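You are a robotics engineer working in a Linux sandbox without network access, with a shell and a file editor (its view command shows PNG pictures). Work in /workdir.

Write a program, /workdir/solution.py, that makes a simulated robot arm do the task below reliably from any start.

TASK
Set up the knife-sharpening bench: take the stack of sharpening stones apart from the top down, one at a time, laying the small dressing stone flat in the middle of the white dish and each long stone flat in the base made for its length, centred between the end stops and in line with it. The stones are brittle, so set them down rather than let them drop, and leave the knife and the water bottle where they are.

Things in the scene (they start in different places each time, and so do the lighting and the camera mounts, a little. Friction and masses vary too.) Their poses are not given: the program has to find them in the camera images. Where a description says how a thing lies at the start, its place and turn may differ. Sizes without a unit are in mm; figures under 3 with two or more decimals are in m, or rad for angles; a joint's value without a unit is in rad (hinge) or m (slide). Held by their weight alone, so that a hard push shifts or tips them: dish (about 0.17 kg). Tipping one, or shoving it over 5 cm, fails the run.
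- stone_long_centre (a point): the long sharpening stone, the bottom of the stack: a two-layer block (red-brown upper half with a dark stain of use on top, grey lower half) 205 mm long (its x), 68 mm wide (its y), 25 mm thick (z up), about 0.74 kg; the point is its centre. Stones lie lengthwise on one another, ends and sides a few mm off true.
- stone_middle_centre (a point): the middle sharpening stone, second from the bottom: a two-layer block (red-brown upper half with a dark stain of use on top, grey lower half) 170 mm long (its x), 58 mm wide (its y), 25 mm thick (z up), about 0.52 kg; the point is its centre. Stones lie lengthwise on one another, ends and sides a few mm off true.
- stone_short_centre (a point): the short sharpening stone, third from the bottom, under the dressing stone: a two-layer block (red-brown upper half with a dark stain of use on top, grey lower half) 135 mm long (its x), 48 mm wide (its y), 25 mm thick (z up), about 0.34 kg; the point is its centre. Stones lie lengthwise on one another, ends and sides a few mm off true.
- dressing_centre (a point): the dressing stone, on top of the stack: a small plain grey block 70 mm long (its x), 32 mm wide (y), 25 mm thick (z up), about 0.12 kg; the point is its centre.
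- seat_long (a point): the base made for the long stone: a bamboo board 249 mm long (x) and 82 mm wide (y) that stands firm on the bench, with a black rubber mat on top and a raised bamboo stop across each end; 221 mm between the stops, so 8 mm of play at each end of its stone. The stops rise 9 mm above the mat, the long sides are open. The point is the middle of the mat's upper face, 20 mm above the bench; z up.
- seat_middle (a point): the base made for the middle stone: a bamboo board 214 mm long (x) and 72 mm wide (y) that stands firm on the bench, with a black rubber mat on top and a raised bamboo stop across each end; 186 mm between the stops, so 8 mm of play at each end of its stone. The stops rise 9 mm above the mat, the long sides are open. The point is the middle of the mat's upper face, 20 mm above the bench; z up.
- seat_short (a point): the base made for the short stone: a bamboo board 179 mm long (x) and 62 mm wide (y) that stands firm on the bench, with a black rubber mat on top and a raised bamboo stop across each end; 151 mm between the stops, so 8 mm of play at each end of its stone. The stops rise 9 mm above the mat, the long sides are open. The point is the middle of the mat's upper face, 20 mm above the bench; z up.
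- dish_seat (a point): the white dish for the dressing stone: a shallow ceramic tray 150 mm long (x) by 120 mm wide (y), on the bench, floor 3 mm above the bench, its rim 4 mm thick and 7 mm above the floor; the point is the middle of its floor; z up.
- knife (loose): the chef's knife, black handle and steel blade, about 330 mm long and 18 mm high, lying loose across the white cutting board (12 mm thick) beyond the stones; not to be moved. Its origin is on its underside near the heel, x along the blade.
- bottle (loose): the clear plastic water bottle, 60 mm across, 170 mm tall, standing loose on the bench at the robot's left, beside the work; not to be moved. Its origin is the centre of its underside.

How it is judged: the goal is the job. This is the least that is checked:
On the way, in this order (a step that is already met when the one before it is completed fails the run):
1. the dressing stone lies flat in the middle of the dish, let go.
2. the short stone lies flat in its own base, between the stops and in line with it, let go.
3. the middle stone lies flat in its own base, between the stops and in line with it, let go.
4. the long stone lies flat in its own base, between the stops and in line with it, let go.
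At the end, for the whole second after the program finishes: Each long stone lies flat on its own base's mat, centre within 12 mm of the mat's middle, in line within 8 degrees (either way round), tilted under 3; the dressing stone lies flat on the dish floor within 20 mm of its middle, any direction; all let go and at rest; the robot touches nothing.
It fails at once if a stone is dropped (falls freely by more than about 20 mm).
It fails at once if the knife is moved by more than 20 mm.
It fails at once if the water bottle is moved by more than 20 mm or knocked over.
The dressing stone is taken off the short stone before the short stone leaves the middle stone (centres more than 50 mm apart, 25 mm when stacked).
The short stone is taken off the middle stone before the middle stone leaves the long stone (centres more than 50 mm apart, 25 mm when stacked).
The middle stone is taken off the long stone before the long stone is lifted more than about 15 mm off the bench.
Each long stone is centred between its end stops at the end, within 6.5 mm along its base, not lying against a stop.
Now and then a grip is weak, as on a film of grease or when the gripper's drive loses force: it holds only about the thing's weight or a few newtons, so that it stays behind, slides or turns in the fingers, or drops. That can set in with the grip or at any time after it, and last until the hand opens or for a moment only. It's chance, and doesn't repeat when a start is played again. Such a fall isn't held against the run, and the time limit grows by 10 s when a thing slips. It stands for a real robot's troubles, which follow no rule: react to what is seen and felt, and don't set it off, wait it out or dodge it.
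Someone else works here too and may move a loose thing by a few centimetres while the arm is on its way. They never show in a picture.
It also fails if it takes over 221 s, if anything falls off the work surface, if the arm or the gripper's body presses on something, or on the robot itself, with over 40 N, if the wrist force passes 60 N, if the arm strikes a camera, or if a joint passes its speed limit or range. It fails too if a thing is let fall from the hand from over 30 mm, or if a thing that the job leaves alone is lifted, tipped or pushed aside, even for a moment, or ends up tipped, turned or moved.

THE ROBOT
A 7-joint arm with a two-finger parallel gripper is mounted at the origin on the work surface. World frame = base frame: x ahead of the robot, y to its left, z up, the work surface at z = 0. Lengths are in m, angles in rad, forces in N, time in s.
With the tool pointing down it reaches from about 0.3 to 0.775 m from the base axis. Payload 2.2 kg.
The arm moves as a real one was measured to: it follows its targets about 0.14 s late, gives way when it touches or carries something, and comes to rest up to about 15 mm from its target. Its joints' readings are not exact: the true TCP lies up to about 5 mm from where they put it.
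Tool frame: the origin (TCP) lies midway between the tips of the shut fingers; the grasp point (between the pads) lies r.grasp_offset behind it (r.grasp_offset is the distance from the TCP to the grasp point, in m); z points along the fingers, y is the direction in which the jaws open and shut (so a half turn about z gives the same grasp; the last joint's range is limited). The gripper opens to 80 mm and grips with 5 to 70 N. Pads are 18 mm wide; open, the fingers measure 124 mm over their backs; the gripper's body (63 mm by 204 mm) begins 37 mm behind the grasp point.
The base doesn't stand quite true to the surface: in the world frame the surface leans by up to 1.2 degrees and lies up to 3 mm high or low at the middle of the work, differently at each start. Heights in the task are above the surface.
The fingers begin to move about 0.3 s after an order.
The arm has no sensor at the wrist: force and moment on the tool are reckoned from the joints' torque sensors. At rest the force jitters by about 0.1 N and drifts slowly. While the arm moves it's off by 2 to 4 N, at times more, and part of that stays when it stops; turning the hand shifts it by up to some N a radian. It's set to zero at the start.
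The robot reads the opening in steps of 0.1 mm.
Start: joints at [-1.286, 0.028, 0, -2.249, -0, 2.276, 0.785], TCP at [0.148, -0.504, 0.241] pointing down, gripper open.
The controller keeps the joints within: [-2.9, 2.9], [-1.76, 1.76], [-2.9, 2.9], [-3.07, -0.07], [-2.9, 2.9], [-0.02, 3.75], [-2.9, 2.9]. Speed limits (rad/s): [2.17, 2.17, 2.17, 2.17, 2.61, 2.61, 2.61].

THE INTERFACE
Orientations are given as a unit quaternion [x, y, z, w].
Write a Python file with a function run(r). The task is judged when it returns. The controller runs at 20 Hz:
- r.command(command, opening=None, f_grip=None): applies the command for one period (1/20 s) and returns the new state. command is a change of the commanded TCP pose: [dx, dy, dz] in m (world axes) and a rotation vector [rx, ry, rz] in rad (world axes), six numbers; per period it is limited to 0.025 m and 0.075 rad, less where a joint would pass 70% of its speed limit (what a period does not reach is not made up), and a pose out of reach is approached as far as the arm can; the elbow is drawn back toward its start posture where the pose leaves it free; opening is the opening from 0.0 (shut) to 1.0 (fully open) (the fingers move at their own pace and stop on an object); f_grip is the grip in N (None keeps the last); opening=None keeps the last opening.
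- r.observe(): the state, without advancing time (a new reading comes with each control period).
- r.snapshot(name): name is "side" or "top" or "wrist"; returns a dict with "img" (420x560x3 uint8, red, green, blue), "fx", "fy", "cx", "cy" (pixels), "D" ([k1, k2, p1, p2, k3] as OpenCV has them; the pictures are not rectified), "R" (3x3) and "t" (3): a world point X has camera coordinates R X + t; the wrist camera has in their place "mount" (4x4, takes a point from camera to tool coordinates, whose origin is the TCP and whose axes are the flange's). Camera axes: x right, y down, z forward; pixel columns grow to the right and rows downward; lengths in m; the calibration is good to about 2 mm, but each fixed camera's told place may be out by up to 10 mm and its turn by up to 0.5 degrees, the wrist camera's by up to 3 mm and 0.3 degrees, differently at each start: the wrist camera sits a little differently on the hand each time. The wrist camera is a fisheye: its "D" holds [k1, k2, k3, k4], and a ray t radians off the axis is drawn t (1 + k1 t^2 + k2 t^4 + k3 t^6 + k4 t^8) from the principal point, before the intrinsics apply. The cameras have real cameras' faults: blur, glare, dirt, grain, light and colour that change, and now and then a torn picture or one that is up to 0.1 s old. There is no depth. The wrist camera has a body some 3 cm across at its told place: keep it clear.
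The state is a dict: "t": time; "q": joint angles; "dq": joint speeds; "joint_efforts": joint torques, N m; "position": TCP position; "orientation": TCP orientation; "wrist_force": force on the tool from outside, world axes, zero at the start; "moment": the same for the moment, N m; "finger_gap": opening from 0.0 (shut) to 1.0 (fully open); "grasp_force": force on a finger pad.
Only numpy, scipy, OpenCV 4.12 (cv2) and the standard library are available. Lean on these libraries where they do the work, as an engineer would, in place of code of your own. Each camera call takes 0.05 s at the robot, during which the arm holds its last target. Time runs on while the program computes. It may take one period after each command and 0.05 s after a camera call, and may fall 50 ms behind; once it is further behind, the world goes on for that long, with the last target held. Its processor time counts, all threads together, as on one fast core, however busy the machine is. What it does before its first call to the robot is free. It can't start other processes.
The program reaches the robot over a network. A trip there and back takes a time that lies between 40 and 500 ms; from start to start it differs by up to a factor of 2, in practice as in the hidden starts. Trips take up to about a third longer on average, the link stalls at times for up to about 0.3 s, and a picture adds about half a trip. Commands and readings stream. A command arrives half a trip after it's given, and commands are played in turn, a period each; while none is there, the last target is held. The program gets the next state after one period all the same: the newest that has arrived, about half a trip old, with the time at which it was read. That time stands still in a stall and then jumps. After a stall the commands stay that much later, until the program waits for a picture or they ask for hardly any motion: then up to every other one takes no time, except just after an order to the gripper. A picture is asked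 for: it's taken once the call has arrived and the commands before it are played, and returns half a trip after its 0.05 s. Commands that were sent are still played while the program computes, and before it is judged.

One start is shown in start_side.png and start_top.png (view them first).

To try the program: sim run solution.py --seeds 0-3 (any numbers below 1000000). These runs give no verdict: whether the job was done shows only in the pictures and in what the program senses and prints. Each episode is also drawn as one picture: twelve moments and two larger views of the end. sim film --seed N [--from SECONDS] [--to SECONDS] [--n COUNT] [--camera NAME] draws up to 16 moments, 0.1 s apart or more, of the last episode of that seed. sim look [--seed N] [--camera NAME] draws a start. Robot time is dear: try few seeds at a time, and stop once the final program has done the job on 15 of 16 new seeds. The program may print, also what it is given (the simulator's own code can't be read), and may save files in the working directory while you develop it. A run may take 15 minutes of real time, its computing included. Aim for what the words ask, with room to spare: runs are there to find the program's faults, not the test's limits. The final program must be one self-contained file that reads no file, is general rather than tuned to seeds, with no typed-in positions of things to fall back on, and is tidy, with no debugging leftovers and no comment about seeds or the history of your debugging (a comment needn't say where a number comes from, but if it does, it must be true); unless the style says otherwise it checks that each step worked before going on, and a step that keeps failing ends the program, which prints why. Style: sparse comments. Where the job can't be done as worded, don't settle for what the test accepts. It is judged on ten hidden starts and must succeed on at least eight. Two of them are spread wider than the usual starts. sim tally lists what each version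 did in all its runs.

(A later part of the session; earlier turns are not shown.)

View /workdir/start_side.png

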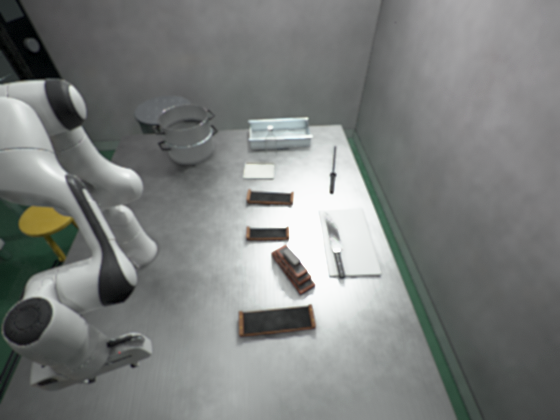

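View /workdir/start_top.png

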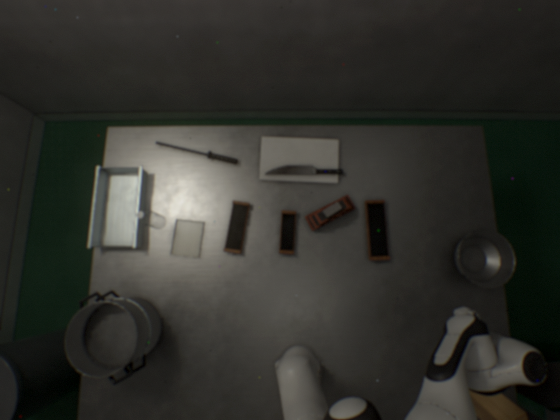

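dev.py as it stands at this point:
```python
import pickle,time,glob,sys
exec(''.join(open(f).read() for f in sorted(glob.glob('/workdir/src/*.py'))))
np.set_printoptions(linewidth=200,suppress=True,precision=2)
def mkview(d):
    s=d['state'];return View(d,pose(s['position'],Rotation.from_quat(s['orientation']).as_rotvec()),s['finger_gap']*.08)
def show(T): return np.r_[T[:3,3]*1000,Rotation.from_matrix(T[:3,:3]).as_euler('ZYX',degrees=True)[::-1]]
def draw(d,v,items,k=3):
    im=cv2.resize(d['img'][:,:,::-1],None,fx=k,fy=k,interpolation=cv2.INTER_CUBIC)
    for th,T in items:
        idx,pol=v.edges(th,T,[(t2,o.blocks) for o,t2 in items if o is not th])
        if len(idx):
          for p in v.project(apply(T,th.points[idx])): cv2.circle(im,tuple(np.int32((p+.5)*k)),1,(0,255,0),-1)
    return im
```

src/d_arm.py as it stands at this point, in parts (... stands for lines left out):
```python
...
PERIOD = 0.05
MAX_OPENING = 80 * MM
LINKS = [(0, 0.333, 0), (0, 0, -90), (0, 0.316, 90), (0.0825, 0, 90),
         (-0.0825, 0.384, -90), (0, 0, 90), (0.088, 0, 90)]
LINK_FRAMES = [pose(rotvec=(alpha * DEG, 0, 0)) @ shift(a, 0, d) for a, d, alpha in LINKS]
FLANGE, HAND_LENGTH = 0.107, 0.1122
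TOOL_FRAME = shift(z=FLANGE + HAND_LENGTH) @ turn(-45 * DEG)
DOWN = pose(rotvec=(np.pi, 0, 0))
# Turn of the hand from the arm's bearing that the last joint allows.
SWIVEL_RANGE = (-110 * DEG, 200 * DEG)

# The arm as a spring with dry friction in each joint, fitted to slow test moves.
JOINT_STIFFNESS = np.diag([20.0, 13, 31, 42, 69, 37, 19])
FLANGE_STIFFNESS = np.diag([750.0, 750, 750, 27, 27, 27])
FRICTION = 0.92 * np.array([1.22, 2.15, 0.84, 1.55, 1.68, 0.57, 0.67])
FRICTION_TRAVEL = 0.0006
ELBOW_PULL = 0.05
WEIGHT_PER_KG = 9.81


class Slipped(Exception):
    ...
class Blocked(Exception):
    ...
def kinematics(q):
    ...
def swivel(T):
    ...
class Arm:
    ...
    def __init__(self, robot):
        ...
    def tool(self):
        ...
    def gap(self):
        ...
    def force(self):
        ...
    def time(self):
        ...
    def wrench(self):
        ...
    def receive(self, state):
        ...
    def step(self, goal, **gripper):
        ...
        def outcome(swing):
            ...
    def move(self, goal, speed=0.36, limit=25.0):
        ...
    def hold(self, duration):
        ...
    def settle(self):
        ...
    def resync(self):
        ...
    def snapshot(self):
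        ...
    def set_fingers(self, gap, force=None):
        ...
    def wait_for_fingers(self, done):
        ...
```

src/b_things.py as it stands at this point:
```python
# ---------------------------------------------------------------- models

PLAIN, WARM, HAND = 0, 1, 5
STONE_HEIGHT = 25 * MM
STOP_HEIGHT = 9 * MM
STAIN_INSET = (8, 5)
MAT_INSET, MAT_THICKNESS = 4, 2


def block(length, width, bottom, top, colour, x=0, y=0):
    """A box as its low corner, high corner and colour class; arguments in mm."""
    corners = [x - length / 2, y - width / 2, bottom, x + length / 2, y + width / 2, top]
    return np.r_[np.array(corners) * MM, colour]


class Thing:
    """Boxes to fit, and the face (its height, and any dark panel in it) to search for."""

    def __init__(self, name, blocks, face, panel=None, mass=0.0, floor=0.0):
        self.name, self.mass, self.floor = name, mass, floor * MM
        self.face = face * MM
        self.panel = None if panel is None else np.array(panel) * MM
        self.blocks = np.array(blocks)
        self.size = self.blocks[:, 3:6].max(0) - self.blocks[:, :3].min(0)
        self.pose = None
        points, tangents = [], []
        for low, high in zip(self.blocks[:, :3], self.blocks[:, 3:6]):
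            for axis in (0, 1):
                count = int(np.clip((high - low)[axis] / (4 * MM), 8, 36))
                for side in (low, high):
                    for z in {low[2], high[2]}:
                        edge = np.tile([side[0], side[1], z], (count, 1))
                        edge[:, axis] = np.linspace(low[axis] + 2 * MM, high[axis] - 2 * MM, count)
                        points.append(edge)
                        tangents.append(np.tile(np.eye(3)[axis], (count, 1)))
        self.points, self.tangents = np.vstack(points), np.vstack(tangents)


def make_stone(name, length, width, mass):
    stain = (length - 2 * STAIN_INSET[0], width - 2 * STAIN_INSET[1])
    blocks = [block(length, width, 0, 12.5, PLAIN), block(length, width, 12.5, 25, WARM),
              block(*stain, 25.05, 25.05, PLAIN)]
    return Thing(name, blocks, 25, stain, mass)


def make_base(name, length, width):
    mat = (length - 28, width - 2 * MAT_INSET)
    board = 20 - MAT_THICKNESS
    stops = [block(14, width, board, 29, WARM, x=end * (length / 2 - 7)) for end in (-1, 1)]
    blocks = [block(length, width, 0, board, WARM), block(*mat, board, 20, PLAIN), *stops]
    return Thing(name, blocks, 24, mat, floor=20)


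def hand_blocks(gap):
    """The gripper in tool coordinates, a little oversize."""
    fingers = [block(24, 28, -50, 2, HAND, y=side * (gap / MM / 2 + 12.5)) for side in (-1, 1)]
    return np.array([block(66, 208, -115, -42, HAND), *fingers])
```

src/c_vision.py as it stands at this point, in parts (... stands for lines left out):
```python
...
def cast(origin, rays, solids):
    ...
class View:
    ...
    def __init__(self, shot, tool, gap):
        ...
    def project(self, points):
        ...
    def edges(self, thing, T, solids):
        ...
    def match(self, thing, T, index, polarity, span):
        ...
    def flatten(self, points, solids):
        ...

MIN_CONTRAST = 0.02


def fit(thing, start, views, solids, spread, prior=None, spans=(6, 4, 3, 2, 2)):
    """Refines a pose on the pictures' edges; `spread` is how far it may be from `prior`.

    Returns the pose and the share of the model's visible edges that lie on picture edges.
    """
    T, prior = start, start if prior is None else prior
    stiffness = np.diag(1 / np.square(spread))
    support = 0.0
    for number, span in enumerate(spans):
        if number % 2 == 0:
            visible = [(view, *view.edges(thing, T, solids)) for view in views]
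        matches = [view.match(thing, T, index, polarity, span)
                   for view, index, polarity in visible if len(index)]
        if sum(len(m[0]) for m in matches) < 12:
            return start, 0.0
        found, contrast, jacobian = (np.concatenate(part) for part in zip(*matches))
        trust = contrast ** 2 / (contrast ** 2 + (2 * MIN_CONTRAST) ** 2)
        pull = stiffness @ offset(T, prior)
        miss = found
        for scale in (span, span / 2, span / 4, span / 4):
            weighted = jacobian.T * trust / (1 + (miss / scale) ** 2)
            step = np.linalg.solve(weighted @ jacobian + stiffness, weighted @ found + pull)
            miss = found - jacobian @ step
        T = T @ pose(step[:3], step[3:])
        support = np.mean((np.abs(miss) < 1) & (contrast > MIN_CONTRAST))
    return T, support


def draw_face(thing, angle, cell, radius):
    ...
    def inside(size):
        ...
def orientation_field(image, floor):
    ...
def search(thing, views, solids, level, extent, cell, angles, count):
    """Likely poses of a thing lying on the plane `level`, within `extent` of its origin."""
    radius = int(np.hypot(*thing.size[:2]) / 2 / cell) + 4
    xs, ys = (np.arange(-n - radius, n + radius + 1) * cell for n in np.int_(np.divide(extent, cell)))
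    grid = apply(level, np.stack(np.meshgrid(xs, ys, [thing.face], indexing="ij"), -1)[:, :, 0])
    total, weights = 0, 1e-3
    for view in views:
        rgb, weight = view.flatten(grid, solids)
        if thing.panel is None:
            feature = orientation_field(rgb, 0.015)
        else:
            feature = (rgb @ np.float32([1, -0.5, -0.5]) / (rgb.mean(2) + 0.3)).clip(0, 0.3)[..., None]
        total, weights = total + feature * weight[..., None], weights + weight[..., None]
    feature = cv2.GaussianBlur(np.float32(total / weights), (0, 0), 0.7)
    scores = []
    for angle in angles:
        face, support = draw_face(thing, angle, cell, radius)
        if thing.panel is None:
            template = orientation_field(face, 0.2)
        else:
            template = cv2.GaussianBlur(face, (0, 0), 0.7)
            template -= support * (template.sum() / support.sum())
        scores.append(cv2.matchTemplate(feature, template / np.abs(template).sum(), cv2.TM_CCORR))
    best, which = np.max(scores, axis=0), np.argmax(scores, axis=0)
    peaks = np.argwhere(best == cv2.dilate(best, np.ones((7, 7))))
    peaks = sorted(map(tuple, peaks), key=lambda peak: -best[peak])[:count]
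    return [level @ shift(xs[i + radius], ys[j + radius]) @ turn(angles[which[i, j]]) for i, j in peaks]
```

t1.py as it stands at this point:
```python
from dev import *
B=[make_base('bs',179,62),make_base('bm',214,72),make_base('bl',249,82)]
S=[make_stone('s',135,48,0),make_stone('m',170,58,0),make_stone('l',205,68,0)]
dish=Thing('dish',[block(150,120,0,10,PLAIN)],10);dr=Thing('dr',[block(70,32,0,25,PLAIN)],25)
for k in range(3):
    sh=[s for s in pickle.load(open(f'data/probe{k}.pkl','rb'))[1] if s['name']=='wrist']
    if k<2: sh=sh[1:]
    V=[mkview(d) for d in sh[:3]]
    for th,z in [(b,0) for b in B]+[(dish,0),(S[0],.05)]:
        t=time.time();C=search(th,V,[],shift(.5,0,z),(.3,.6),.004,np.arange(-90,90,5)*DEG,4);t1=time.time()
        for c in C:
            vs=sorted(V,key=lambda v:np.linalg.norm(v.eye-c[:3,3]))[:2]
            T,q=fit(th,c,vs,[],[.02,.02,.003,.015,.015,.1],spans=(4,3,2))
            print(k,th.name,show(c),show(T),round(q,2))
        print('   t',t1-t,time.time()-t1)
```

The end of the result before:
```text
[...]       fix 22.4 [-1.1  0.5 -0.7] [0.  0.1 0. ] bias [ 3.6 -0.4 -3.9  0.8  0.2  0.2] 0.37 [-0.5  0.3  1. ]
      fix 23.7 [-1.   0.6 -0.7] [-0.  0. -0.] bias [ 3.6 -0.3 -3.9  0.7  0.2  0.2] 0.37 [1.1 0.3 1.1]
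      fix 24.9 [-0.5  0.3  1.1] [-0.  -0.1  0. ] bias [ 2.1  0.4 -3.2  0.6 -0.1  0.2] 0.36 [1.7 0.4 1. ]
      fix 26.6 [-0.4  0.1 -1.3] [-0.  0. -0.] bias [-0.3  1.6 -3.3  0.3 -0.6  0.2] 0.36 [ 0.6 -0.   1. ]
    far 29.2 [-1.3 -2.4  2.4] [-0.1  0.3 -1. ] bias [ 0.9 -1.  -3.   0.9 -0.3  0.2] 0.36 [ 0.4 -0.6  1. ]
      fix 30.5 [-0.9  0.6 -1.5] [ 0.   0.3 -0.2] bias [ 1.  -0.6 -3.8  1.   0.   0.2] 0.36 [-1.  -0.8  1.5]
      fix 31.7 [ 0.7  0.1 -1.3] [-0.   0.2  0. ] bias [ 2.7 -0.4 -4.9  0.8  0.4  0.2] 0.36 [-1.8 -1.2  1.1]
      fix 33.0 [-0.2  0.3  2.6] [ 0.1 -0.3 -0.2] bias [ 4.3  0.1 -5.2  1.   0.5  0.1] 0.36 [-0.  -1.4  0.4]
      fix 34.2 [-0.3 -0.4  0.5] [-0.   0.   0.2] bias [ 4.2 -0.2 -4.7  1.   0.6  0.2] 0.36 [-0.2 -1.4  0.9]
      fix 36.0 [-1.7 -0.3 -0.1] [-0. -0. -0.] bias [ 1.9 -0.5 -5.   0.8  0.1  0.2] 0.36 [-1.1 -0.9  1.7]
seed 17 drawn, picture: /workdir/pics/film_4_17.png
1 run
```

```bash
cd /workdir; python3 - <<'E'
import re
def sub(f,a,b):
    s=open(f).read(); assert a in s,(f,a); open(f,'w').write(s.replace(a,b))
sub('src/d_arm.py',"FRICTION = 0.92 * np.array([1.22, 2.15, 0.84, 1.55, 1.68, 0.57, 0.67])","FRICTION = np.array([1.08, 1.65, 0.75, 1.32, 1.5, 0.5, 0.6])")
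sub('src/d_arm.py',"# The arm as a spring with dry friction in each joint, fitted to slow test moves.","# The arm as a spring with dry friction in each joint; too little friction errs safely.")
sub('src/b_things.py','''    stops = [block(14, width, board, 29, WARM, x=end * (length / 2 - 7)) for end in (-1, 1)]
    blocks = [block(length, width, 0, board, WARM), block(*mat, board, 20, PLAIN), *stops]
''','''    blocks = [block(length, width, 0, board, WARM), block(*mat, board, 20, PLAIN)]
    for end in (-1, 1):
        stop = block(13.4, width - 0.6, board, 28.6, WARM, x=end * (length / 2 - 7))
        shaded_face = block(0, width - 0.6, 20, 28.4, PLAIN, x=end * (length / 2 - 13.75))
        blocks += [stop, shaded_face]
''')
sub('src/b_things.py','''            for axis in (0, 1):
                count''','''            for axis in np.flatnonzero(high[:2] > low[:2]):
                count''')
sub('src/b_things.py','''                for side in (low, high):
                    for z in {low[2], high[2]}:
                        edge = np.tile([side[0], side[1], z], (count, 1))
''','''                for across in {low[1 - axis], high[1 - axis]}:
                    for z in {low[2], high[2]}:
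                        edge = np.tile([across, across, z], (count, 1))
''')
sub('src/b_things.py','''np.vstack(tangents)
''','''np.vstack(tangents)
        on_end = self.tangents[:, 1] > 0
        self.sides = 2 * on_end + (np.where(on_end, self.points[:, 0], self.points[:, 1]) > 0)
''')
sub('src/c_vision.py','''        support = np.mean((np.abs(miss) < 1) & (contrast > MIN_CONTRAST))
    return T, support
''','''        T = T @ pose(step[:3], step[3:])
    agrees = (np.abs(miss) < 1) & (contrast > MIN_CONTRAST)
    sides = np.concatenate([thing.sides[index] for _, index, _ in visible])
    shares = [agrees[sides == side].mean() for side in range(4) if np.sum(sides == side) >= 4]
    return T, np.mean(shares) * min(1, len(shares) / 3)
'''.replace("        T = T @ pose(step[:3], step[3:])\n","",1))
sub('src/c_vision.py',"    support = 0.0\n","")
sub('src/c_vision.py',"Returns the pose and the share of the model's visible edges that lie on picture edges.","Returns the pose and its support: the share of model edges on picture edges, side by side.")
sub('src/c_vision.py','''        scores.append(cv2.matchTemplate(feature, template / np.abs(template).sum(), cv2.TM_CCORR))
''','''        pairs = zip(cv2.split(feature), cv2.split(template / np.abs(template).sum()))
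        scores.append(sum(cv2.matchTemplate(image, patch, cv2.TM_CCORR) for image, patch in pairs))
''')
E
cat > src/e_scene.py <<'E'
# ---------------------------------------------------------------- scene

def spread(along, across, height, roll, pitch, yaw):
    """Standard deviations of a pose, given in mm and degrees."""
    return np.r_[np.array([along, across, height]) * MM, np.array([roll, pitch, yaw]) * DEG]


FREE = spread(20, 20, 15, 10, 10, 10)
LEVEL = spread(20, 20, 2, 0.15, 0.15, 10)
ON_PLANE = spread(20, 20, 0.2, 0.05, 0.05, 10)
KNOWN = spread(4, 3, 0.7, 0.1, 0.1, 0.15)
IN_HAND = spread(10, 2, 5, 0.3, 10, 0.3)
ALL_ANGLES = np.arange(-90, 90, 5) * DEG
SURE, LIKELY = 0.8, 0.6


def tilt(T, reference):
    return np.arccos(np.clip(T[:3, 2] @ reference[:3, 2], -1, 1))


def distance(A, B):
    return np.linalg.norm(A[:2, 3] - B[:2, 3])


def overlaps(A, size_a, B, size_b):
    """Whether two rectangles meet, seen from above."""
    a, b = ((tuple(T[:2, 3] / MM), tuple(np.array(size[:2]) / MM), heading(T) / DEG)
            for T, size in ((A, size_a), (B, size_b)))
    return cv2.rotatedRectangleIntersection(a, b)[0] != cv2.INTERSECT_NONE


def top_of(thing):
    return apply(thing.pose, thing.points)[:, 2].max()


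class Scene:
    """What is known of the bench: its plane, the stones (top first) and their homes."""

    def __init__(self):
        self.stones = [Thing("dressing stone", [block(70, 32, 0, 25, PLAIN)], 25, mass=0.12),
                       make_stone("short stone", 135, 48, 0.34),
                       make_stone("middle stone", 170, 58, 0.52),
                       make_stone("long stone", 205, 68, 0.74)]
        self.dish = Thing("dish", [block(150, 120, 0, 10, PLAIN)], 10, floor=3)
        self.bases = [make_base("short base", 179, 62), make_base("middle base", 214, 72),
                      make_base("long base", 249, 82)]
        self.home = dict(zip(self.stones, [self.dish, *self.bases]))
        self.plane = np.eye(4)

    def others(self, *skipped):
        return [thing for thing in [*self.stones, self.dish, *self.bases]
                if thing not in skipped and thing.pose is not None]

    def solids(self, near, *skipped):
        return [(thing.pose, thing.blocks) for thing in self.others(self.dish, *skipped)
                if distance(thing.pose, near) < 0.25]

    def seat(self, stone):
        home = self.home[stone]
        return home.pose @ shift(z=home.floor)

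    def height(self, T):
        return offset(self.plane, T)[2]

    def laid_level(self, T, height=None):
        """The pose made parallel to the bench, at its own or the given height above it."""
        local = np.linalg.inv(self.plane) @ T
        z = local[2, 3] if height is None else height
        return self.plane @ shift(local[0, 3], local[1, 3], z) @ turn(heading(local))

    def refine(self, thing, start, views, spread, **options):
        return fit(thing, start, views, self.solids(start, thing), spread, **options)

    def survey(self, views):
        """Finds everything in pictures taken from high up; returns the names of what is missing."""
        for thing in self.others():
            thing.pose = None
        middle = np.mean([view.eye for view in views], axis=0)
        heights = {**dict.fromkeys(self.bases, 0), self.stones[1]: 2 * STONE_HEIGHT, self.dish: 0}
        for thing, height in heights.items():
            results = []
            level = self.plane @ shift(middle[0] + 0.03, middle[1], height)
            for rank, guess in enumerate(search(thing, views, [], level, (0.3, 0.64), 4 * MM, ALL_ANGLES, 6)):
                if any(distance(guess, other.pose) < 0.07 for other in self.others()):
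                    continue
                nearest = sorted(views, key=lambda view: distance(view.camera, guess))[:2]
                firm = thing in self.bases
                for chosen in [nearest] if firm else [[view] for view in nearest]:
                    freedom = spread(20, 20, 4, 0.6, 0.6, 10) if firm else ON_PLANE
                    T, support = self.refine(thing, guess, chosen, freedom, spans=(4, 3, 2))
                    results.append((support - 0.05 * rank, T))
            support, T = max(results, key=lambda result: result[0], default=(0, None))
            if support < 0.5:
                return thing.name
            thing.pose = T
            if thing is self.bases[-1]:
                self.fit_plane()
        short = self.stones[1].pose
        for number, stone in enumerate(self.stones):
            stone.pose = short @ shift(z=(1 - number) * STONE_HEIGHT)
        return None

    def fit_plane(self):
        """Least squares for z = a x + b y + c from the bases' heights and normals."""
        rows, values = [np.array([1, 0, 0]) / 0.012, np.array([0, 1, 0]) / 0.012], [0, 0]
        for base in self.bases:
            (x, y, z), normal = base.pose[:3, 3], base.pose[:3, 2]
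            rows += [np.array([x, y, 1]) / 0.002, np.array([1, 0, 0]) / 0.012, np.array([0, 1, 0]) / 0.012]
            values += [z / 0.002, -normal[0] / 0.012, -normal[1] / 0.012]
        a, b, c = np.linalg.lstsq(np.array(rows), np.array(values), rcond=None)[0]
        self.plane = pose((0, 0, c), (b, -a, 0))
        for base in self.bases:
            base.pose = self.laid_level(base.pose)

    def find_level(self, thing, view, level, reach, angles):
        """Best pose, and its support, for a thing lying flat near `level`."""
        solids = [solid for solid in self.solids(level, thing) if solid[0][2, 3] > level[2, 3] + 10 * MM]
        cell = 2 * MM if reach < 0.08 else 3 * MM
        guesses = search(thing, [view], solids, level, (reach, reach), cell, angles, 3)
        freedom = ON_PLANE if thing.panel is None else LEVEL
        results = [self.refine(thing, guess, [view], freedom, spans=(4, 3, 2, 2)) for guess in guesses]
        return max(results, key=lambda result: result[1])

    def update_dish(self, view, reach=0.06):
        T, support = self.find_level(self.dish, view, self.dish.pose, reach, np.arange(-24, 25, 4) * DEG)
        if support > 0.5:
            self.dish.pose = T
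        return support > 0.5

    def update_stack(self, stack, view):
        """Measures stones that lie on one another (top first), which may have been moved."""
        lead = next(stone for stone in stack if stone.panel is not None)
        before = [stone.pose for stone in stack]
        for stone in stack[:stack.index(lead)]:
            stone.pose = None
        T, support = self.find_level(lead, view, lead.pose, 0.06, np.arange(-30, 31, 3) * DEG)
        motion = T @ np.linalg.inv(lead.pose) if support > 0.45 else np.eye(4)
        for stone, old in zip(stack, before):
            stone.pose = motion @ old
        if support <= 0.45:
            return False
        if stack[0] is not lead:
            above = lead.pose @ shift(z=STONE_HEIGHT)
            T, support = self.find_level(stack[0], view, above, 0.05, np.arange(-30, 31, 3) * DEG)
            if support < LIKELY:
                return False
            stack[0].pose = T
        for stone, old in zip(stack, before):
            if stone.panel is not None:
                results = [self.refine(stone, self.laid_level(start), [view], LEVEL) for start in (stone.pose, old)]
                T, support = max(results, key=lambda result: result[1])
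                if support > LIKELY:
                    stone.pose = T
                elif stone is stack[0]:
                    return False
        return True

    def find_loose(self, stone, view, near, reach):
        """Looks for a stone that may lie on anything, perhaps aslant."""
        heights = {0.0} | {round(self.height(thing.pose) + (thing.floor or STONE_HEIGHT), 2)
                           for thing in self.others(stone) if distance(thing.pose, near) < reach + 0.1}
        results = []
        for height in sorted(heights):
            level = self.laid_level(near, height)
            for guess in search(stone, [view], [], level, (reach, reach), 3 * MM, ALL_ANGLES, 3):
                if stone.panel is None:
                    results.append(self.refine(stone, guess, [view], LEVEL, spans=(4, 3, 2)))
                else:
                    results.append(self.refine(stone, guess, [view], FREE, spans=(8, 6, 4, 3, 2)))
        taken = [thing.pose for thing in self.others(stone) if thing in self.stones]
        results = [(T, support) for T, support in results if -10 * MM < self.height(T) < 0.09
                   and all(np.linalg.norm(T[:3, 3] - other[:3, 3]) > 15 * MM for other in taken)]
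        T, support = max(results, key=lambda result: result[1], default=(None, 0))
        if support < LIKELY:
            return False
        stone.pose = self.laid_level(T) if tilt(T, self.plane) < 2 * DEG else T
        return True

    def misplacement(self, stone):
        """Offset of a stone from its seat, either way round."""
        error = offset(self.seat(stone), stone.pose)
        if abs(error[5]) > np.pi / 2:
            error = offset(self.seat(stone), stone.pose @ turn(np.pi))
        return error

    def is_home(self, stone, along=3.5 * MM):
        error = np.abs(self.misplacement(stone))
        flat = tilt(stone.pose, self.seat(stone)) < 2 * DEG and error[2] < 6 * MM
        if self.home[stone] is self.dish:
            return flat and np.hypot(*error[:2]) < 12 * MM
        return flat and error[0] < along and error[1] < 6 * MM and error[5] < 4 * DEG


E
cat > src/f_job.py <<'E'
# ---------------------------------------------------------------- job

TIP_HEIGHT = 8 * MM
CAMERA_AHEAD = 70 * MM
GRIP_FORCE = 60.0
ATTEMPTS = 5
SURVEYS = [[(0.36, -0.32, -0.3), (0.40, 0.0, 0.0), (0.36, 0.32, 0.3)],
           [(0.46, 0.18, 0.0), (0.46, -0.18, 0.0)]]
SURVEY_HEIGHT = 0.28


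def raised(T, height):
    return shift(z=height) @ T


def at_height(T, z):
    return raised(T, z - T[2, 3])


def reachable(T):
    return SWIVEL_RANGE[0] < swivel(T) < SWIVEL_RANGE[1]


class Job:
    def __init__(self, robot, scene):
        self.arm, self.scene = Arm(robot), scene
        self.mount_fix = np.eye(4)
        self.stack = list(scene.stones)
        self.strays = set()
        self.grip = None

    def look(self, free=True):
        shot = self.arm.snapshot()
        if free:
            self.arm.resync()
        return View({**shot, "mount": self.mount_fix @ shot["mount"]}, self.arm.tool, self.arm.gap)

    def survey(self):
        views = []
        for stations in SURVEYS:
            for x, y, yaw in stations:
                self.arm.move(shift(x, y, SURVEY_HEIGHT) @ turn(yaw) @ DOWN)
                views.append(self.look())
            missing = self.scene.survey(views)
            if missing is None:
                return
        raise Failure(f"the {missing} was not found")

    def travel(self, goal):
        """Takes the empty hand to `goal` above everything on the bench."""
        start = self.arm.plan
        clear = max(map(top_of, self.scene.others())) + 20 * MM
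        if distance(start, goal) > 0.1 or abs(swivel(goal) - swivel(start)) > 30 * DEG:
            if start[2, 3] < clear:
                self.arm.move(at_height(start, clear))
            if goal[2, 3] < clear:
                self.arm.move(at_height(goal, clear))
        self.arm.move(goal)

    def grasp_pose(self, stone, like=None):
        options = [stone.pose @ turn(angle) @ shift(z=TIP_HEIGHT) @ DOWN for angle in (0, np.pi)]
        if like is not None:
            return min(options, key=lambda T: abs(wrap(heading(T) - heading(like))))
        return min(options, key=lambda T: abs(swivel(T) - 5 * DEG))

    def view_from_above(self, stone, height):
        T = self.grasp_pose(stone)
        self.travel(shift(*T[:3, 3]) @ turn(heading(T)) @ shift(-CAMERA_AHEAD, 0, height) @ DOWN)
        return self.look()

    def locate(self, stone):
        """Brings the camera over a stone and measures where it lies now."""
        scene = self.scene
        if stone in self.stack and stone not in self.strays:
            view = self.view_from_above(stone, 65 * MM)
            if scene.update_stack(self.stack, view):
                return
        near = stone.pose
        for _ in range(3):
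            view = self.view_from_above(stone, 0.17 - scene.height(stone.pose))
            if scene.find_loose(stone, view, near, 0.15):
                if distance(stone.pose, view.camera) < 0.05:
                    return
                near = stone.pose
            else:
                stone.pose = near @ shift(*np.random.uniform(-0.06, 0.06, 2))
        raise Failure(f"the {stone.name} was not found")

    def track(self, stone, view):
        """Refines a lying stone's pose in a close picture."""
        aslant = tilt(stone.pose, self.scene.plane) > 1.5 * DEG
        freedom = FREE if aslant else ON_PLANE if stone.panel is None else LEVEL
        T, support = self.scene.refine(stone, stone.pose, [view], freedom, spans=(8, 5, 3, 2))
        if support > LIKELY:
            stone.pose = T
        return support > LIKELY

    def pick(self, stone):
        arm, width = self.arm, stone.size[1]
        opening = min(width + 26 * MM, MAX_OPENING)
        arm.set_fingers(opening)
        grasp = self.grasp_pose(stone, like=arm.plan)
        above = shift(z=TIP_HEIGHT - STONE_HEIGHT - 7 * MM)
        for _ in range(5):
            arm.move(grasp @ above, speed=0.2)
            if not self.track(stone, self.look()):
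                raise Blocked("it is not where it was seen")
            grasp = self.grasp_pose(stone, like=grasp)
            error = np.abs(offset(grasp @ above, arm.tool))
            if error[1] < (opening - width) / 4 - MM and error[0] < 8 * MM and error[5] < 2 * DEG:
                break
        else:
            raise Blocked("the hand would not line up with it")
        force = arm.force
        arm.move(grasp, speed=0.05, limit=12)
        view = self.look(free=False)
        if np.linalg.norm(arm.force - force) > 8 or offset(grasp, arm.tool)[2] < -6 * MM:
            raise Blocked("the fingers did not get down beside it")
        if not self.track(stone, view) or abs(offset(stone.pose, arm.tool)[0]) > 8 * MM:
            raise Blocked("it moved before the fingers closed")
        arm.set_fingers(0, GRIP_FORCE)
        arm.wait_for_fingers(lambda: arm.state["grasp_force"] > 0.7 * GRIP_FORCE or arm.gap < width - 5 * MM)
        if abs(arm.gap - width) > 4 * MM:
            raise Blocked("the fingers did not close on it")
        seen = offset(self.grasp_pose(stone, like=grasp), arm.tool)
        self.grip = shift(-seen[0], 0, TIP_HEIGHT - seen[2]) @ pose(rotvec=(0, -seen[4], 0)) @ DOWN
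        arm.holding, arm.load = width, stone.mass

    def measure_grip(self, stone, view):
        """Updates how the stone sits in the fingers; it may have slid or swung."""
        pivot = shift(z=-self.arm.robot.grasp_offset)
        best = (None, 0)
        for swing, drop in [(0, 0), (0, 5), (0, 10), (7, 2), (-7, 2), (15, 2), (-15, 2), (26, 2), (-26, 2)]:
            start = view.tool @ pivot @ pose((0, 0, drop * MM), (0, swing * DEG, 0)) @ np.linalg.inv(pivot) @ self.grip
            freedom = IN_HAND if stone.panel is not None else spread(3, 2, 3, 0.3, 4, 0.3)
            result = self.scene.refine(stone, start, [view], freedom, spans=(8, 5, 3, 2))
            best = max(best, result, key=lambda result: result[1])
            if best[1] > SURE:
                break
        if best[1] > LIKELY:
            self.grip = np.linalg.inv(view.tool) @ best[0]
        stone.pose = view.tool @ self.grip
        return best[1] > LIKELY

    def aim(self, stone, angle):
        """Tool pose that seats the held stone, turned by `angle`, leaning no more than is safe."""
        seat = self.scene.seat(stone) @ turn(angle)
        swing = offset(DOWN, self.grip)[4]
        excess = swing - np.clip(swing, -15 * DEG, 15 * DEG)
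        lift = abs(np.sin(excess)) * stone.size[0] / 2
        return seat @ pose((0, 0, lift), (0, excess, 0)) @ np.linalg.inv(self.grip)

    def choose_angle(self, stone):
        """The turn on its seat that needs least swivel and keeps the hand off its neighbours."""
        scene = self.scene
        in_dish = scene.home[stone] is scene.dish
        leftmost = all(thing.pose[1, 3] <= scene.dish.pose[1, 3] for thing in scene.others(stone))

        def cost(angle):
            T = self.aim(stone, angle)
            total = abs(swivel(T) - swivel(self.arm.plan)) + 100 * (not reachable(T))
            if in_dish:
                for margin in (5 * MM, 20 * MM, 40 * MM):
                    body = np.array([0.063, 0.204]) + 2 * margin
                    total += 4 * any(overlaps(T, body, thing.pose, thing.size) for thing in scene.others(stone)
                                     if top_of(thing) > T[2, 3] + 30 * MM)
                # The bottle stands beyond the leftmost thing.
                corners = apply(T, np.array([[0.03, 0.1, 0], [0.03, -0.1, 0], [-0.03, 0.1, 0],
                                             [-0.03, -0.1, 0], [0.09, 0, 0]]))
                total += 60 * leftmost * (corners[:, 1].max() - T[1, 3])
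            return total

        return min(np.arange(0, 360, 15 if in_dish else 180) * DEG, key=cost)

    def carry(self, stone, goal):
        """Lifts the stone just clear of what lies on the way and takes it to `goal`."""
        arm, start = self.arm, self.arm.plan
        spin = wrap(bearing(goal) - bearing(start)) + swivel(goal) - swivel(start)
        path = [shift(*(start[:3, 3] + u * (goal - start)[:3, 3])) @ turn(heading(start) + u * spin)
                for u in np.linspace(0, 1, 25)]
        clear = max(start[2, 3] + 15 * MM, goal[2, 3])
        for thing in self.scene.others(stone):
            for size, below in ((stone.size + 40 * MM, TIP_HEIGHT + 16 * MM), ((0.2, 0.24), -25 * MM)):
                if any(overlaps(T, size, thing.pose, thing.size) for T in path):
                    clear = max(clear, top_of(thing) + below)
        arm.move(at_height(start, clear), speed=0.12)
        view = self.look()
        if not self.measure_grip(stone, view):
            print(f"The {stone.name} is hard to see in the hand.")
        sunk = apply(stone.pose, stone.points)[:, 2].min() - (arm.tool[2, 3] - TIP_HEIGHT)
        arm.move(at_height(goal, clear - min(sunk, 0)))

    def place(self, stone):
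        arm, scene, home = self.arm, self.scene, self.scene.home[stone]
        angle = self.choose_angle(stone)
        hover = 30 * MM if home is scene.dish else STOP_HEIGHT + 8 * MM
        self.carry(stone, raised(self.aim(stone, angle), hover))
        if stone in self.stack:
            self.stack.remove(stone)
        height = hover
        for _ in range(6):
            arm.move(raised(self.aim(stone, angle), height), speed=0.12, limit=15)
            view = self.look()
            self.measure_grip(stone, view)
            if home is scene.dish:
                scene.update_dish(view)
            else:
                T, support = scene.refine(home, home.pose, [view], KNOWN, spans=(8, 5, 3, 2))
                if support > 0.3:
                    home.pose = T
            error = np.abs(offset(self.aim(stone, angle), arm.tool))
            if home is scene.dish:
                if np.hypot(*error[:2]) < 8 * MM and height < hover:
                    break
                height = 12 * MM
            elif height < hover and error[0] < 1.5 * MM and error[1] < 2.5 * MM:
                break
            elif error[0] < 4 * MM and error[4] < 2 * DEG:
                height = 6 * MM
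        self.touch_down(stone, self.aim(stone, angle))

    def touch_down(self, stone, goal):
        """Lowers the stone until it is borne, and only then lets go."""
        arm = self.arm
        force = arm.force[2]
        for depth in np.arange(4, 30, 4) * MM:
            arm.move(raised(goal, -depth), speed=0.03)
            arm.settle()
            lag, push = arm.tool[2, 3] - arm.plan[2, 3], arm.force[2] - force
            if lag > 2.5 * MM and push > 2 or push > 12:
                break
        else:
            raise Failure(f"the {stone.name} found nothing to rest on")
        stone.pose = arm.tool @ self.grip
        self.release(stone)

    def release(self, stone):
        arm = self.arm
        arm.holding, arm.load = None, 0.0
        opening = min(stone.size[1] + 26 * MM, MAX_OPENING)
        arm.set_fingers(opening)
        if not arm.wait_for_fingers(lambda: arm.gap > stone.size[1] + 8 * MM):
            raise Failure("the fingers did not open")
        arm.move(arm.plan @ shift(z=-45 * MM), speed=0.15)

    def inspect(self, stone):
        """Measures a stone and its home in one picture."""
        scene, home = self.scene, self.scene.home[stone]
        view = self.look()
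        if home is scene.dish:
            scene.update_dish(view)
            stone.pose = scene.laid_level(stone.pose, scene.height(scene.seat(stone)))
        if not self.track(stone, view):
            return False
        if home is not scene.dish:
            T, support = scene.refine(home, home.pose, [view], KNOWN)
            if support > 0.3:
                home.pose = T
        return True

    def put_away(self, stone):
        arm, scene = self.arm, self.scene
        seen = False
        for _ in range(ATTEMPTS):
            try:
                if not seen:
                    self.locate(stone)
                    if scene.is_home(stone):
                        return
                self.pick(stone)
                self.place(stone)
                seen = self.inspect(stone)
                if seen and scene.is_home(stone):
                    return
                print(f"{arm.time:.0f} s: the {stone.name} is not yet as it should lie.")
            except (Slipped, Blocked) as trouble:
                print(f"{arm.time:.0f} s: trouble with the {stone.name}: {trouble}.")
                seen = False
                if isinstance(trouble, Slipped):
                    stone.pose = scene.laid_level(arm.tool @ self.grip)
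                    self.strays.add(stone)
                    arm.load = 0.0
                if arm.holding is not None:
                    self.touch_down(stone, arm.plan)
                else:
                    arm.set_fingers(MAX_OPENING)
                    arm.move(raised(arm.plan, 40 * MM), limit=np.inf)
        raise Failure(f"the {stone.name} could not be put in its place")

    def run(self):
        self.survey()
        for stone in self.scene.stones:
            self.put_away(stone)
            if stone in self.stack:
                self.stack.remove(stone)
        self.arm.hold(0.5)


def run(r):
    cv2.matchTemplate(np.zeros((256, 256), np.float32), np.zeros((64, 64), np.float32), cv2.TM_CCORR)
    job = Job(r, Scene())
    try:
        job.run()
        print("All four stones are in place.")
    except (Failure, Blocked) as reason:
        print(f"Stopped: {reason}.")
E
cat > dbg_tail.py <<'E'


def _debug():
    import pickle,os,sys,traceback
    np.set_printoptions(linewidth=220,suppress=True,precision=1)
    G=globals();rec={'shots':[],'log':[],'job':None,'ev':[]}
    def show(T): return np.r_[T[:3,3]*1000,Rotation.from_matrix(T[:3,:3]).as_euler('ZYX',degrees=True)[::-1]]
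    def mm(e): return np.r_[e[:3]*1000,e[3:]/DEG]
    def say(*a): rec['ev'].append(' '.join(str(x) for x in (f"{rec['job'].arm.time:6.1f}",*a)))
    def wrapm(cls,name,after):
        f=getattr(cls,name)
        def g(self,*a,**k):
            o=f(self,*a,**k);after(self,o,*a,**k);return o
        setattr(cls,name,g)
    wrapm(Job,'__init__',lambda s,o,*a:rec.__setitem__('job',s))
    def poses(): return {t.name:t.pose for t in rec['job'].scene.others()}
    def snap(s,o):
        if rec['shots']: rec['shots'][-1]['poses']=poses()
        rec['shots'].append({**o,'state':s.state,'name':'wrist','fix':rec['job'].mount_fix.copy(),'before':poses()})
        say('LOOK',len(rec['shots'])-1,sys._getframe(3).f_code.co_name,'tool',show(s.tool@DOWN),'err',mm(twist(s.plan,s.tool)),'F',s.force,'bias',s.bias[:3],'gap %.1f'%(s.gap*1000),'gf %.0f'%s.state['grasp_force'])
    wrapm(Arm,'snapshot',snap)
    wrapm(Arm,'step',lambda s,o,*a,**k:rec['log'].append((s.plan,s.command,s.state)))
    wrapm(Arm,'settle',lambda s,o:say('  settle lag %.1f'%((s.tool[2,3]-s.plan[2,3])*1000),'F',s.force))
    def ref(s,o,th,st,*a,**k):
        c=sys._getframe(2).f_code.co_name
        if c not in('survey','find_level','find_loose','<listcomp>'): say('    fit',c,th.name,show(o[0]),'d',mm(offset(st,o[0])),'%.2f'%o[1])
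    wrapm(Scene,'refine',ref)
    wrapm(Scene,'find_level',lambda s,o,th,*a,**k:say('    find',th.name,show(o[0]),'%.2f'%o[1]))
    wrapm(Scene,'find_loose',lambda s,o,th,*a,**k:say('    loose',th.name,o,show(th.pose)))
    wrapm(Scene,'survey',lambda s,o,*a:say('survey',o,show(s.plane),*['\n   '+t.name+str(show(t.pose)) for t in s.others()]))
    wrapm(Scene,'is_home',lambda s,o,st,*a,**k:say('HOME',st.name,o,mm(s.misplacement(st))))
    wrapm(Job,'measure_grip',lambda s,o,st,*a,**k:say('  grip',o,show(DOWN@s.grip),'to seat',mm(s.scene.misplacement(st))))
    run0=G['run']
    def run(r):
        try: run0(r)
        except Exception: print(traceback.format_exc())
        finally:
            k=len([f for f in os.listdir('data') if f.startswith('run') and f.endswith('.txt')])
            while os.path.exists(f'data/run{k}.txt'): k+=1
            open(f'data/run{k}.txt','w').write('\n'.join(rec['ev'])+'\n')
            if rec['shots']: rec['shots'][-1]['poses']=poses()
            pickle.dump((rec['log'],rec['shots'],rec['job'].scene.plane),open(f'data/run{k}.pkl','wb'))
            print('log',k)
            for l in rec['ev']:
                if 'HOME' in l: print(l)
    G['run']=run
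_debug()
E
cat > build.sh <<'E'
cat src/*.py > solution.py; cat solution.py dbg_tail.py > debug.py
E
sh build.sh; cat > t4.py <<'E'
from dev import *
for k in range(4):
    sh=[s for s in pickle.load(open(f'data/probe{k}.pkl','rb'))[1] if s['name']=='wrist']
    if k<2: sh=sh[1:]
    V=[mkview(d) for d in sh[:3]];S=Scene();t=time.time();print(S.survey(V),time.time()-t,show(S.plane))
    for t in S.others(*S.stones[2:],S.stones[0]): print('  ',t.name,show(t.pose))
E
python3 t4.py
```

```text
None 0.9347705841064453 [0.   0.   6.04 0.26 0.65 0.  ]
   short stone [600.29 -56.3   48.92   0.65   0.26  46.43]
   dish [505.07 328.83   1.77   0.19   0.67  -6.15]
   short base [511.24  76.38   1.44   0.25   0.65  -0.64]
   middle base [ 480.75 -492.24   -1.15    0.28    0.64    2.31]
   long base [ 531.75 -311.11   -2.73    0.24    0.66   -1.68]
None 0.7769589424133301 [ 0.    0.   -2.09  0.48  0.17  0.  ]
   short stone [626.31 214.98  47.82  -0.13   0.49 -85.66]
   dish [434.24  61.09  -2.89   0.46   0.24  -7.7 ]
   short base [ 554.61 -303.01   -6.88    0.49    0.14    3.78]
   middle base [ 517.99 -115.76   -5.67    0.45    0.24   -8.49]
   long base [508.69 450.95   1.8    0.44   0.27 -11.69]
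None 0.798980712890625 [ 0.    0.   -9.22  0.42 -0.44 -0.  ]
   short stone [ 580.98 -303.13   42.98    0.61    0.03  -48.76]
   dish [380.58 204.72  -4.83   0.46  -0.4   -4.74]
   short base [424.   352.36  -2.01   0.32  -0.52  11.97]
   middle base [ 416.48 -400.21  -10.12    0.41   -0.45    1.06]
   long base [429.05 -33.97  -6.41   0.48  -0.38  -7.96]
None 0.7941603660583496 [0.   0.   4.08 0.77 0.51 0.  ]
   short stone [529.3   -4.97  49.37   0.79   0.47   2.77]
   dish [339.58 326.21   5.41   0.7    0.6   -7.42]
   short base [539.34 215.55   4.71   0.65   0.65 -11.52]
   middle base [ 582.1  -172.58   -3.34    0.79    0.47    2.92]
   long base [ 550.   -343.79   -7.89    0.79    0.46    3.08]
```

```bash
cd /workdir; time sim run debug.py --seeds 0-1; cat data/run0.txt
```

```text
seed 0: ran (35.72 s, 1.45 s of it while the program computed)
  peaks (forces smoothed over 0.04 s; joint_speed as a share of its limit): {'wrist_N': 1.16, 'joint_speed': 0.25}
  printed:
    13 s: trouble with the dressing stone: it moved before the fingers closed.
    19 s: trouble with the dressing stone: it moved before the fingers closed.
    23 s: trouble with the dressing stone: it is not where it was seen.
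    28 s: trouble with the dressing stone: it is not where it was seen.
    33 s: trouble with the dressing stone: it moved before the fingers closed.
    Stopped: the dressing stone could not be put in its place.
    log 0
       9.8 HOME dressing stone False [-126.4  606.2   72.2    0.    -0.    42.5]
      15.7 HOME dressing stone False [-128.1  603.7   71.5   -0.     0.    43. ]
      21.5 HOME dressing stone False [-128.7  603.3   71.4   -0.     0.    42.9]
      25.7 HOME dressing stone False [-129.2  602.9   71.3   -0.     0.    43.6]
      30.0 HOME dressing stone False [-129.7  602.7   71.7   -0.     0.    42.8]
seed 1: ran (106.09 s, 3.32 s of it while the program computed)
  peaks (forces smoothed over 0.04 s; joint_speed as a share of its limit): {'wrist_N': 6.21, 'joint_speed': 0.44}
  printed:
    31 s: the dressing stone is not yet as it should lie.
    35 s: trouble with the dressing stone: it is not where it was seen.
    77 s: trouble with the long stone: it moved before the fingers closed.
    83 s: trouble with the long stone: it moved before the fingers closed.
    90 s: trouble with the long stone: it moved before the fingers closed.
    97 s: trouble with the long stone: it moved before the fingers closed.
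    104 s: trouble with the long stone: it moved before the fingers closed.
    Stopped: the long stone could not be put in its place.
    log 1
      12.5 HOME dressing stone False [ 124.8 -375.4   66.4   -0.    -0.    54.2]
      33.0 HOME dressing stone False [  2.  -10.5  17.8  -0.   -0.   76.6]
      37.6 HOME dressing stone True [-0.5 -7.1 -4.6 -0.  -0.  76.7]
      40.2 HOME short stone False [  90.6 -133.3   29.3   -0.     0.    46.8]
      53.5 HOME short stone True [ 1.5 -0.4  0.   0.1 -0.1 -0.4]
      56.0 HOME middle stone False [133.5 428.3   4.2  -0.    0.   40.5]
      70.9 HOME middle stone True [-0.3  2.2  3.6  0.2  0.2 -0.4]
      73.5 HOME long stone False [ 57.8 254.4 -21.8  -0.    0.   42.4]
      79.3 HOME long stone False [ 57.9 255.7 -21.5  -0.    0.   42.5]
      85.0 HOME long stone False [ 58.  255.8 -21.7  -0.    0.   42.5]
      92.0 HOME long stone False [ 58.1 255.8 -21.7  -0.    0.   42.5]
      99.0 HOME long stone False [ 58.  255.8 -21.7  -0.    0.   42.5]
seed 0 drawn, picture: /workdir/pics/film_6_0.png
seed 1 drawn, picture: /workdir/pics/film_6_1.png
2 run
   2.2 LOOK 0 survey tool [ 360.7 -318.9  276.3    0.2    0.1  -17.6] err [ 0.7  1.1 -3.7  0.2  0.1 -0.4] F [-4.2  0.1 -1.6] bias [0. 0. 0.] gap 80.0 gf 0
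   4.7 LOOK 1 survey tool [400.5   0.  280.    0.7   0.    0.2] err [0.5 0.  0.  0.7 0.  0.2] F [-5.8 -2.3 -0.3] bias [ 0.3  0.4 -3.5] gap 80.0 gf 0
   7.1 LOOK 2 survey tool [360.5 318.8 278.   -0.    0.4  17.1] err [ 0.5 -1.2 -2.  -0.2  0.4 -0.1] F [-6.4 -2.6 -0.1] bias [-0.3 -0.8 -3.3] gap 80.0 gf 0
   7.1 survey None [0.  0.  7.  0.5 0.5 0. ] 
   dressing stone[399.  319.6  80.9   0.7   0.1  38.9] 
   short stone[398.8 319.8  55.9   0.7   0.1  38.9] 
   middle stone[398.6 320.   30.9   0.7   0.1  38.9] 
   long stone[398.4 320.2   5.9   0.7   0.1  38.9] 
   dish[ 501.3 -302.1   -0.1    0.4    0.5   -1.4] 
   short base[539.8 225.9   5.3   0.4   0.6  -7.7] 
   middle base[550.7  17.2   3.6   0.3   0.6 -11.9] 
   long base[ 520.6 -150.8   -1.9    0.5    0.5    6.5]
   9.8 LOOK 3 view_from_above tool [343.6 275.6 151.2  -0.    0.2  38.3] err [-1.1 -0.  -2.7 -0.1  0.1 -0.7] F [-5.7 -6.  -0.3] bias [ 2.9  0.3 -3.3] gap 80.0 gf 0
   9.8     find short stone [402.9 316.   56.    0.7   0.1  38.6] 0.88
   9.8     find dressing stone [391.  306.5  81.    0.7   0.1  41.1] 0.72
   9.8     fit update_stack short stone [402.8 315.9  55.8   0.7   0.1  38.9] d [-0.1 -0.1 -0.2  0.  -0.   0.3] 0.89
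   9.8     fit update_stack short stone [401.7 317.2  56.6   0.7   0.1  37.7] d [ 0.5 -3.8  0.8  0.  -0.  -1.2] 0.73
   9.8     fit update_stack middle stone [402.6 316.2  31.    0.7   0.1  38.6] d [ 0.  0.  0. -0.  0.  0.] 0.00
   9.8     fit update_stack middle stone [405.2 321.1  33.    0.7   0.1  38.3] d [ 5.8 -3.3  2.2  0.   0.  -0.6] 0.88
   9.8     fit update_stack long stone [406.6 325.1   2.9   0.7   0.1  38.5] d [ 8.7  4.1 -3.1  0.   0.  -0.1] 0.92
   9.8     fit update_stack long stone [407.1 324.7   2.6   0.7   0.1  38.4] d [ 9.6 -2.1 -3.2  0.   0.  -0.5] 1.00
   9.8 HOME dressing stone False [-126.4  606.2   72.2    0.    -0.    42.5]
  11.6 LOOK 4 pick tool [392.1 306.5 112.8   0.3   0.1  40.8] err [ 0.8  0.3 -0.2 -0.3 -0.2 -0.3] F [-6.1 -5.  -0.6] bias [ 2.6 -0.  -6. ] gap 58.0 gf 0
  11.6     fit track dressing stone [392.8 307.7  81.    0.7   0.1  42.3] d [ 2.2 -0.3 -0.  -0.   0.   1.2] 0.63
  13.3 LOOK 5 pick tool [392.1 306.5  90.9   0.5   0.1  42.3] err [-0.9 -1.1  2.  -0.1 -0.1  0. ] F [-5.4 -5.9  0.2] bias [ 3.1  1.9 -6.9] gap 58.0 gf 0
  13.3     fit track dressing stone [396.3 310.3  80.9   0.7   0.1  40.5] d [ 4.3 -0.4 -0.  -0.   0.  -1.8] 0.55
  15.7 LOOK 6 view_from_above tool [339.9 259.3 159.5   0.2  -0.2  42.3] err [-1.2 -1.3  5.5  0.3 -0.  -0. ] F [-5.1 -5.5 -1.2] bias [ 3.1  1.9 -6.9] gap 80.0 gf 0
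  15.7     find short stone [402.7 315.3  55.2   0.7   0.1  38.7] 0.84
  15.7     find dressing stone [389.2 304.   80.2   0.7   0.1  41.5] 0.71
  15.7     fit update_stack short stone [402.7 315.1  54.8   0.7   0.1  38.9] d [-0.1 -0.2 -0.4  0.   0.   0.2] 0.85
  15.7     fit update_stack short stone [402.7 315.1  54.9   0.7   0.1  38.9] d [-0.6 -0.6 -0.8  0.   0.  -0.1] 0.89
  15.7     fit update_stack middle stone [406.1 320.7  32.3   0.7   0.1  38.2] d [ 1.  -0.4 -0.1  0.  -0.   0.1] 0.67
  15.7     fit update_stack middle stone [406.  320.5  32.8   0.7   0.1  38.2] d [ 0.3 -0.9 -0.2  0.   0.  -0.1] 0.67
  15.7     fit update_stack long stone [407.3 324.6   1.7   0.7   0.1  38.4] d [ 0.6  0.3 -0.4 -0.   0.   0.2] 1.00
  15.7     fit update_stack long stone [407.3 324.6   1.7   0.7   0.1  38.4] d [ 0.1 -0.2 -0.9 -0.   0.   0. ] 1.00
  15.7 HOME dressing stone False [-128.1  603.7   71.5   -0.     0.    43. ]
  17.6 LOOK 7 pick tool [390.8 305.3 106.8   0.9   0.2  41.8] err [ 1.3  1.5 -5.5  0.1  0.2  0.3] F [-6.3 -7.  -1.3] bias [ 1.2 -0.3 -0.9] gap 58.0 gf 0
  17.6     fit track dressing stone [388.4 303.8  80.3   0.7   0.1  40.3] d [-0.7  0.4  0.   0.  -0.  -1.2] 0.67
  19.2 LOOK 8 pick tool [387.7 302.7  90.7   0.7   0.   40.6] err [-0.7 -1.1  2.4  0.  -0.1  0.3] F [-5.3 -5.4 -0.5] bias [ 3.4  1.7 -6.4] gap 58.0 gf 0
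  19.2     fit track dressing stone [387.5 305.3  80.3   0.7   0.1  39.3] d [ 0.3  1.7 -0.  -0.   0.  -1. ] 0.33
  21.5 LOOK 9 view_from_above tool [334.  257.  158.6   0.2  -0.3  40.1] err [-1.1 -1.5  5.3  0.3 -0.1 -0.2] F [-5.4 -4.   0.3] bias [ 3.4  1.7 -6.4] gap 80.0 gf 0
  21.5     find short stone [402.6 315.4  55.2   0.7   0.1  38.7] 0.83
  21.5     find dressing stone [388.6 303.6  80.2   0.7   0.1  41.4] 0.63
  21.5     fit update_stack short stone [402.6 315.2  54.8   0.7   0.1  38.9] d [-0.2 -0.1 -0.4  0.   0.   0.2] 0.89
  21.5     fit update_stack short stone [402.6 315.2  54.7   0.7   0.1  38.9] d [-0.   0.2 -0.2  0.   0.  -0. ] 0.89
  21.5     fit update_stack middle stone [406.  320.5  32.4   0.7   0.1  38.1] d [-0.4 -0.5 -0.2  0.   0.   0.1] 0.67
  21.5     fit update_stack middle stone [406.2 320.4  32.1   0.7   0.1  38.5] d [-0.2 -0.3 -0.2  0.   0.   0.3] 0.67
  21.5     fit update_stack long stone [407.2 324.7   1.4   0.7   0.1  38.5] d [-0.1 -0.2 -0.6 -0.   0.   0.2] 1.00
  21.5     fit update_stack long stone [407.2 324.7   1.4   0.7   0.1  38.5] d [-0.   0.2 -0.3 -0.   0.   0. ] 1.00
  21.5 HOME dressing stone False [-128.7  603.3   71.4   -0.     0.    42.9]
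  23.4 LOOK 10 pick tool [390.7 304.6 106.4   0.6   0.2  41.5] err [ 1.8  1.2 -5.8 -0.2  0.   0.1] F [-6.2 -5.1 -0.4] bias [ 1.1 -0.6 -0.7] gap 58.0 gf 0
  23.4     fit track dressing stone [390.6 305.3  80.2   0.7   0.1  42.6] d [ 2.6 -0.1 -0.  -0.   0.   1.2] 0.55
  25.7 LOOK 11 view_from_above tool [334.8 256.2 158.2   0.2  -0.2  41.3] err [-1.4 -1.   5.   0.3 -0.  -0.2] F [-5.6 -5.1  0.3] bias [ 3.5  1.7 -6.6] gap 80.0 gf 0
  25.7     find short stone [402.4 315.1  55.1   0.7   0.1  38.7] 0.84
  25.7     find dressing stone [388.1 303.2  80.1   0.7   0.1  42.1] 0.67
  25.7     fit update_stack short stone [402.5 314.9  54.9   0.7   0.1  38.8] d [-0.1 -0.1 -0.2  0.   0.   0.1] 0.87
  25.7     fit update_stack short stone [402.5 314.9  54.8   0.7   0.1  38.8] d [-0.2 -0.2  0.1  0.   0.  -0. ] 0.87
  25.7     fit update_stack middle stone [405.7 320.3  32.9   0.7   0.1  38.2] d [-0.1  0.1  0.2  0.   0.   0.2] 1.00
  25.7     fit update_stack middle stone [406.  320.9  31.9   0.7   0.1  38.2] d [ 0.2  0.3 -0.5  0.   0.   0.1] 1.00
  25.7     fit update_stack long stone [407.  324.5   2.    0.7   0.1  38.4] d [-0.1 -0.   0.3 -0.   0.   0.1] 1.00
  25.7     fit update_stack long stone [407.1 324.5   1.9   0.7   0.1  38.4] d [-0.2 -0.1  0.5 -0.   0.  -0. ] 0.99
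  25.7 HOME dressing stone False [-129.2  602.9   71.3   -0.     0.    43.6]
  27.7 LOOK 12 pick tool [390.4 303.6 106.7   0.5   0.2  42.2] err [ 2.   0.6 -5.4 -0.2 -0.   0.1] F [-5.8 -5.1  0.1] bias [ 1.3 -0.2 -1.1] gap 58.0 gf 0
  27.7     fit track dressing stone [388.8 303.   80.1   0.7   0.1  42.7] d [ 0.3 -0.6 -0.  -0.   0.   0.5] 0.58
  30.0 LOOK 13 view_from_above tool [334.8 255.3 158.2   0.1  -0.2  42. ] err [-1.5 -0.9  5.   0.2 -0.1 -0.1] F [-5.4 -4.2 -0.4] bias [ 3.6  1.6 -6.6] gap 80.0 gf 0
  30.0     find short stone [401.7 314.7  55.4   0.7   0.1  38.6] 0.85
  30.0     find dressing stone [387.6 303.   80.5   0.7   0.1  41.4] 0.66
  30.0     fit update_stack short stone [401.8 314.5  55.3   0.7   0.1  38.9] d [-0.1 -0.2 -0.1  0.   0.   0.3] 0.85
  30.0     fit update_stack short stone [401.8 314.5  55.2   0.7   0.1  38.9] d [-0.8  0.1  0.3  0.   0.   0. ] 0.85
  30.0     fit update_stack middle stone [405.1 319.5  33.5   0.7   0.1  38.4] d [-0.2 -0.6  0.1  0.  -0.   0.4] 0.67
  30.0     fit update_stack middle stone [404.7 320.6  32.9   0.7   0.1  37.7] d [-0.7  0.8  0.1  0.  -0.  -0.4] 0.33
  30.0     fit update_stack long stone [406.5 324.1   2.5   0.7   0.1  38.4] d [ 0.  -0.2  0.  -0.   0.   0.2] 1.00
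  30.0     fit update_stack long stone [406.5 324.2   2.5   0.7   0.1  38.3] d [-0.7  0.1  0.5 -0.   0.  -0.1] 1.00
  30.0 HOME dressing stone False [-129.7  602.7   71.7   -0.     0.    42.8]
  31.9 LOOK 14 pick tool [390.3 303.  107.    0.4   0.2  41.8] err [ 2.4  0.2 -5.4 -0.3 -0.1  0.4] F [-5.6 -5.5  0.2] bias [ 1.2 -0.2 -1.2] gap 58.0 gf 0
  31.9     fit track dressing stone [387.5 302.9  80.5   0.7   0.1  40.3] d [-0.2 -0.1  0.   0.  -0.  -1.1] 0.67
  33.5 LOOK 15 pick tool [386.7 301.6  91.1   0.6   0.1  40.3] err [-0.9 -1.2  2.6 -0.  -0.1 -0. ] F [-5.1 -4.5  0.7] bias [ 3.8  1.3 -6.6] gap 58.0 gf 0
  33.5     fit track dressing stone [385.4 304.6  80.5   0.7   0.2  35. ] d [-0.5  2.7 -0.  -0.   0.  -5.3] 0.22

real	1m29.489s
user	0m0.026s
sys	0m0.011s
```

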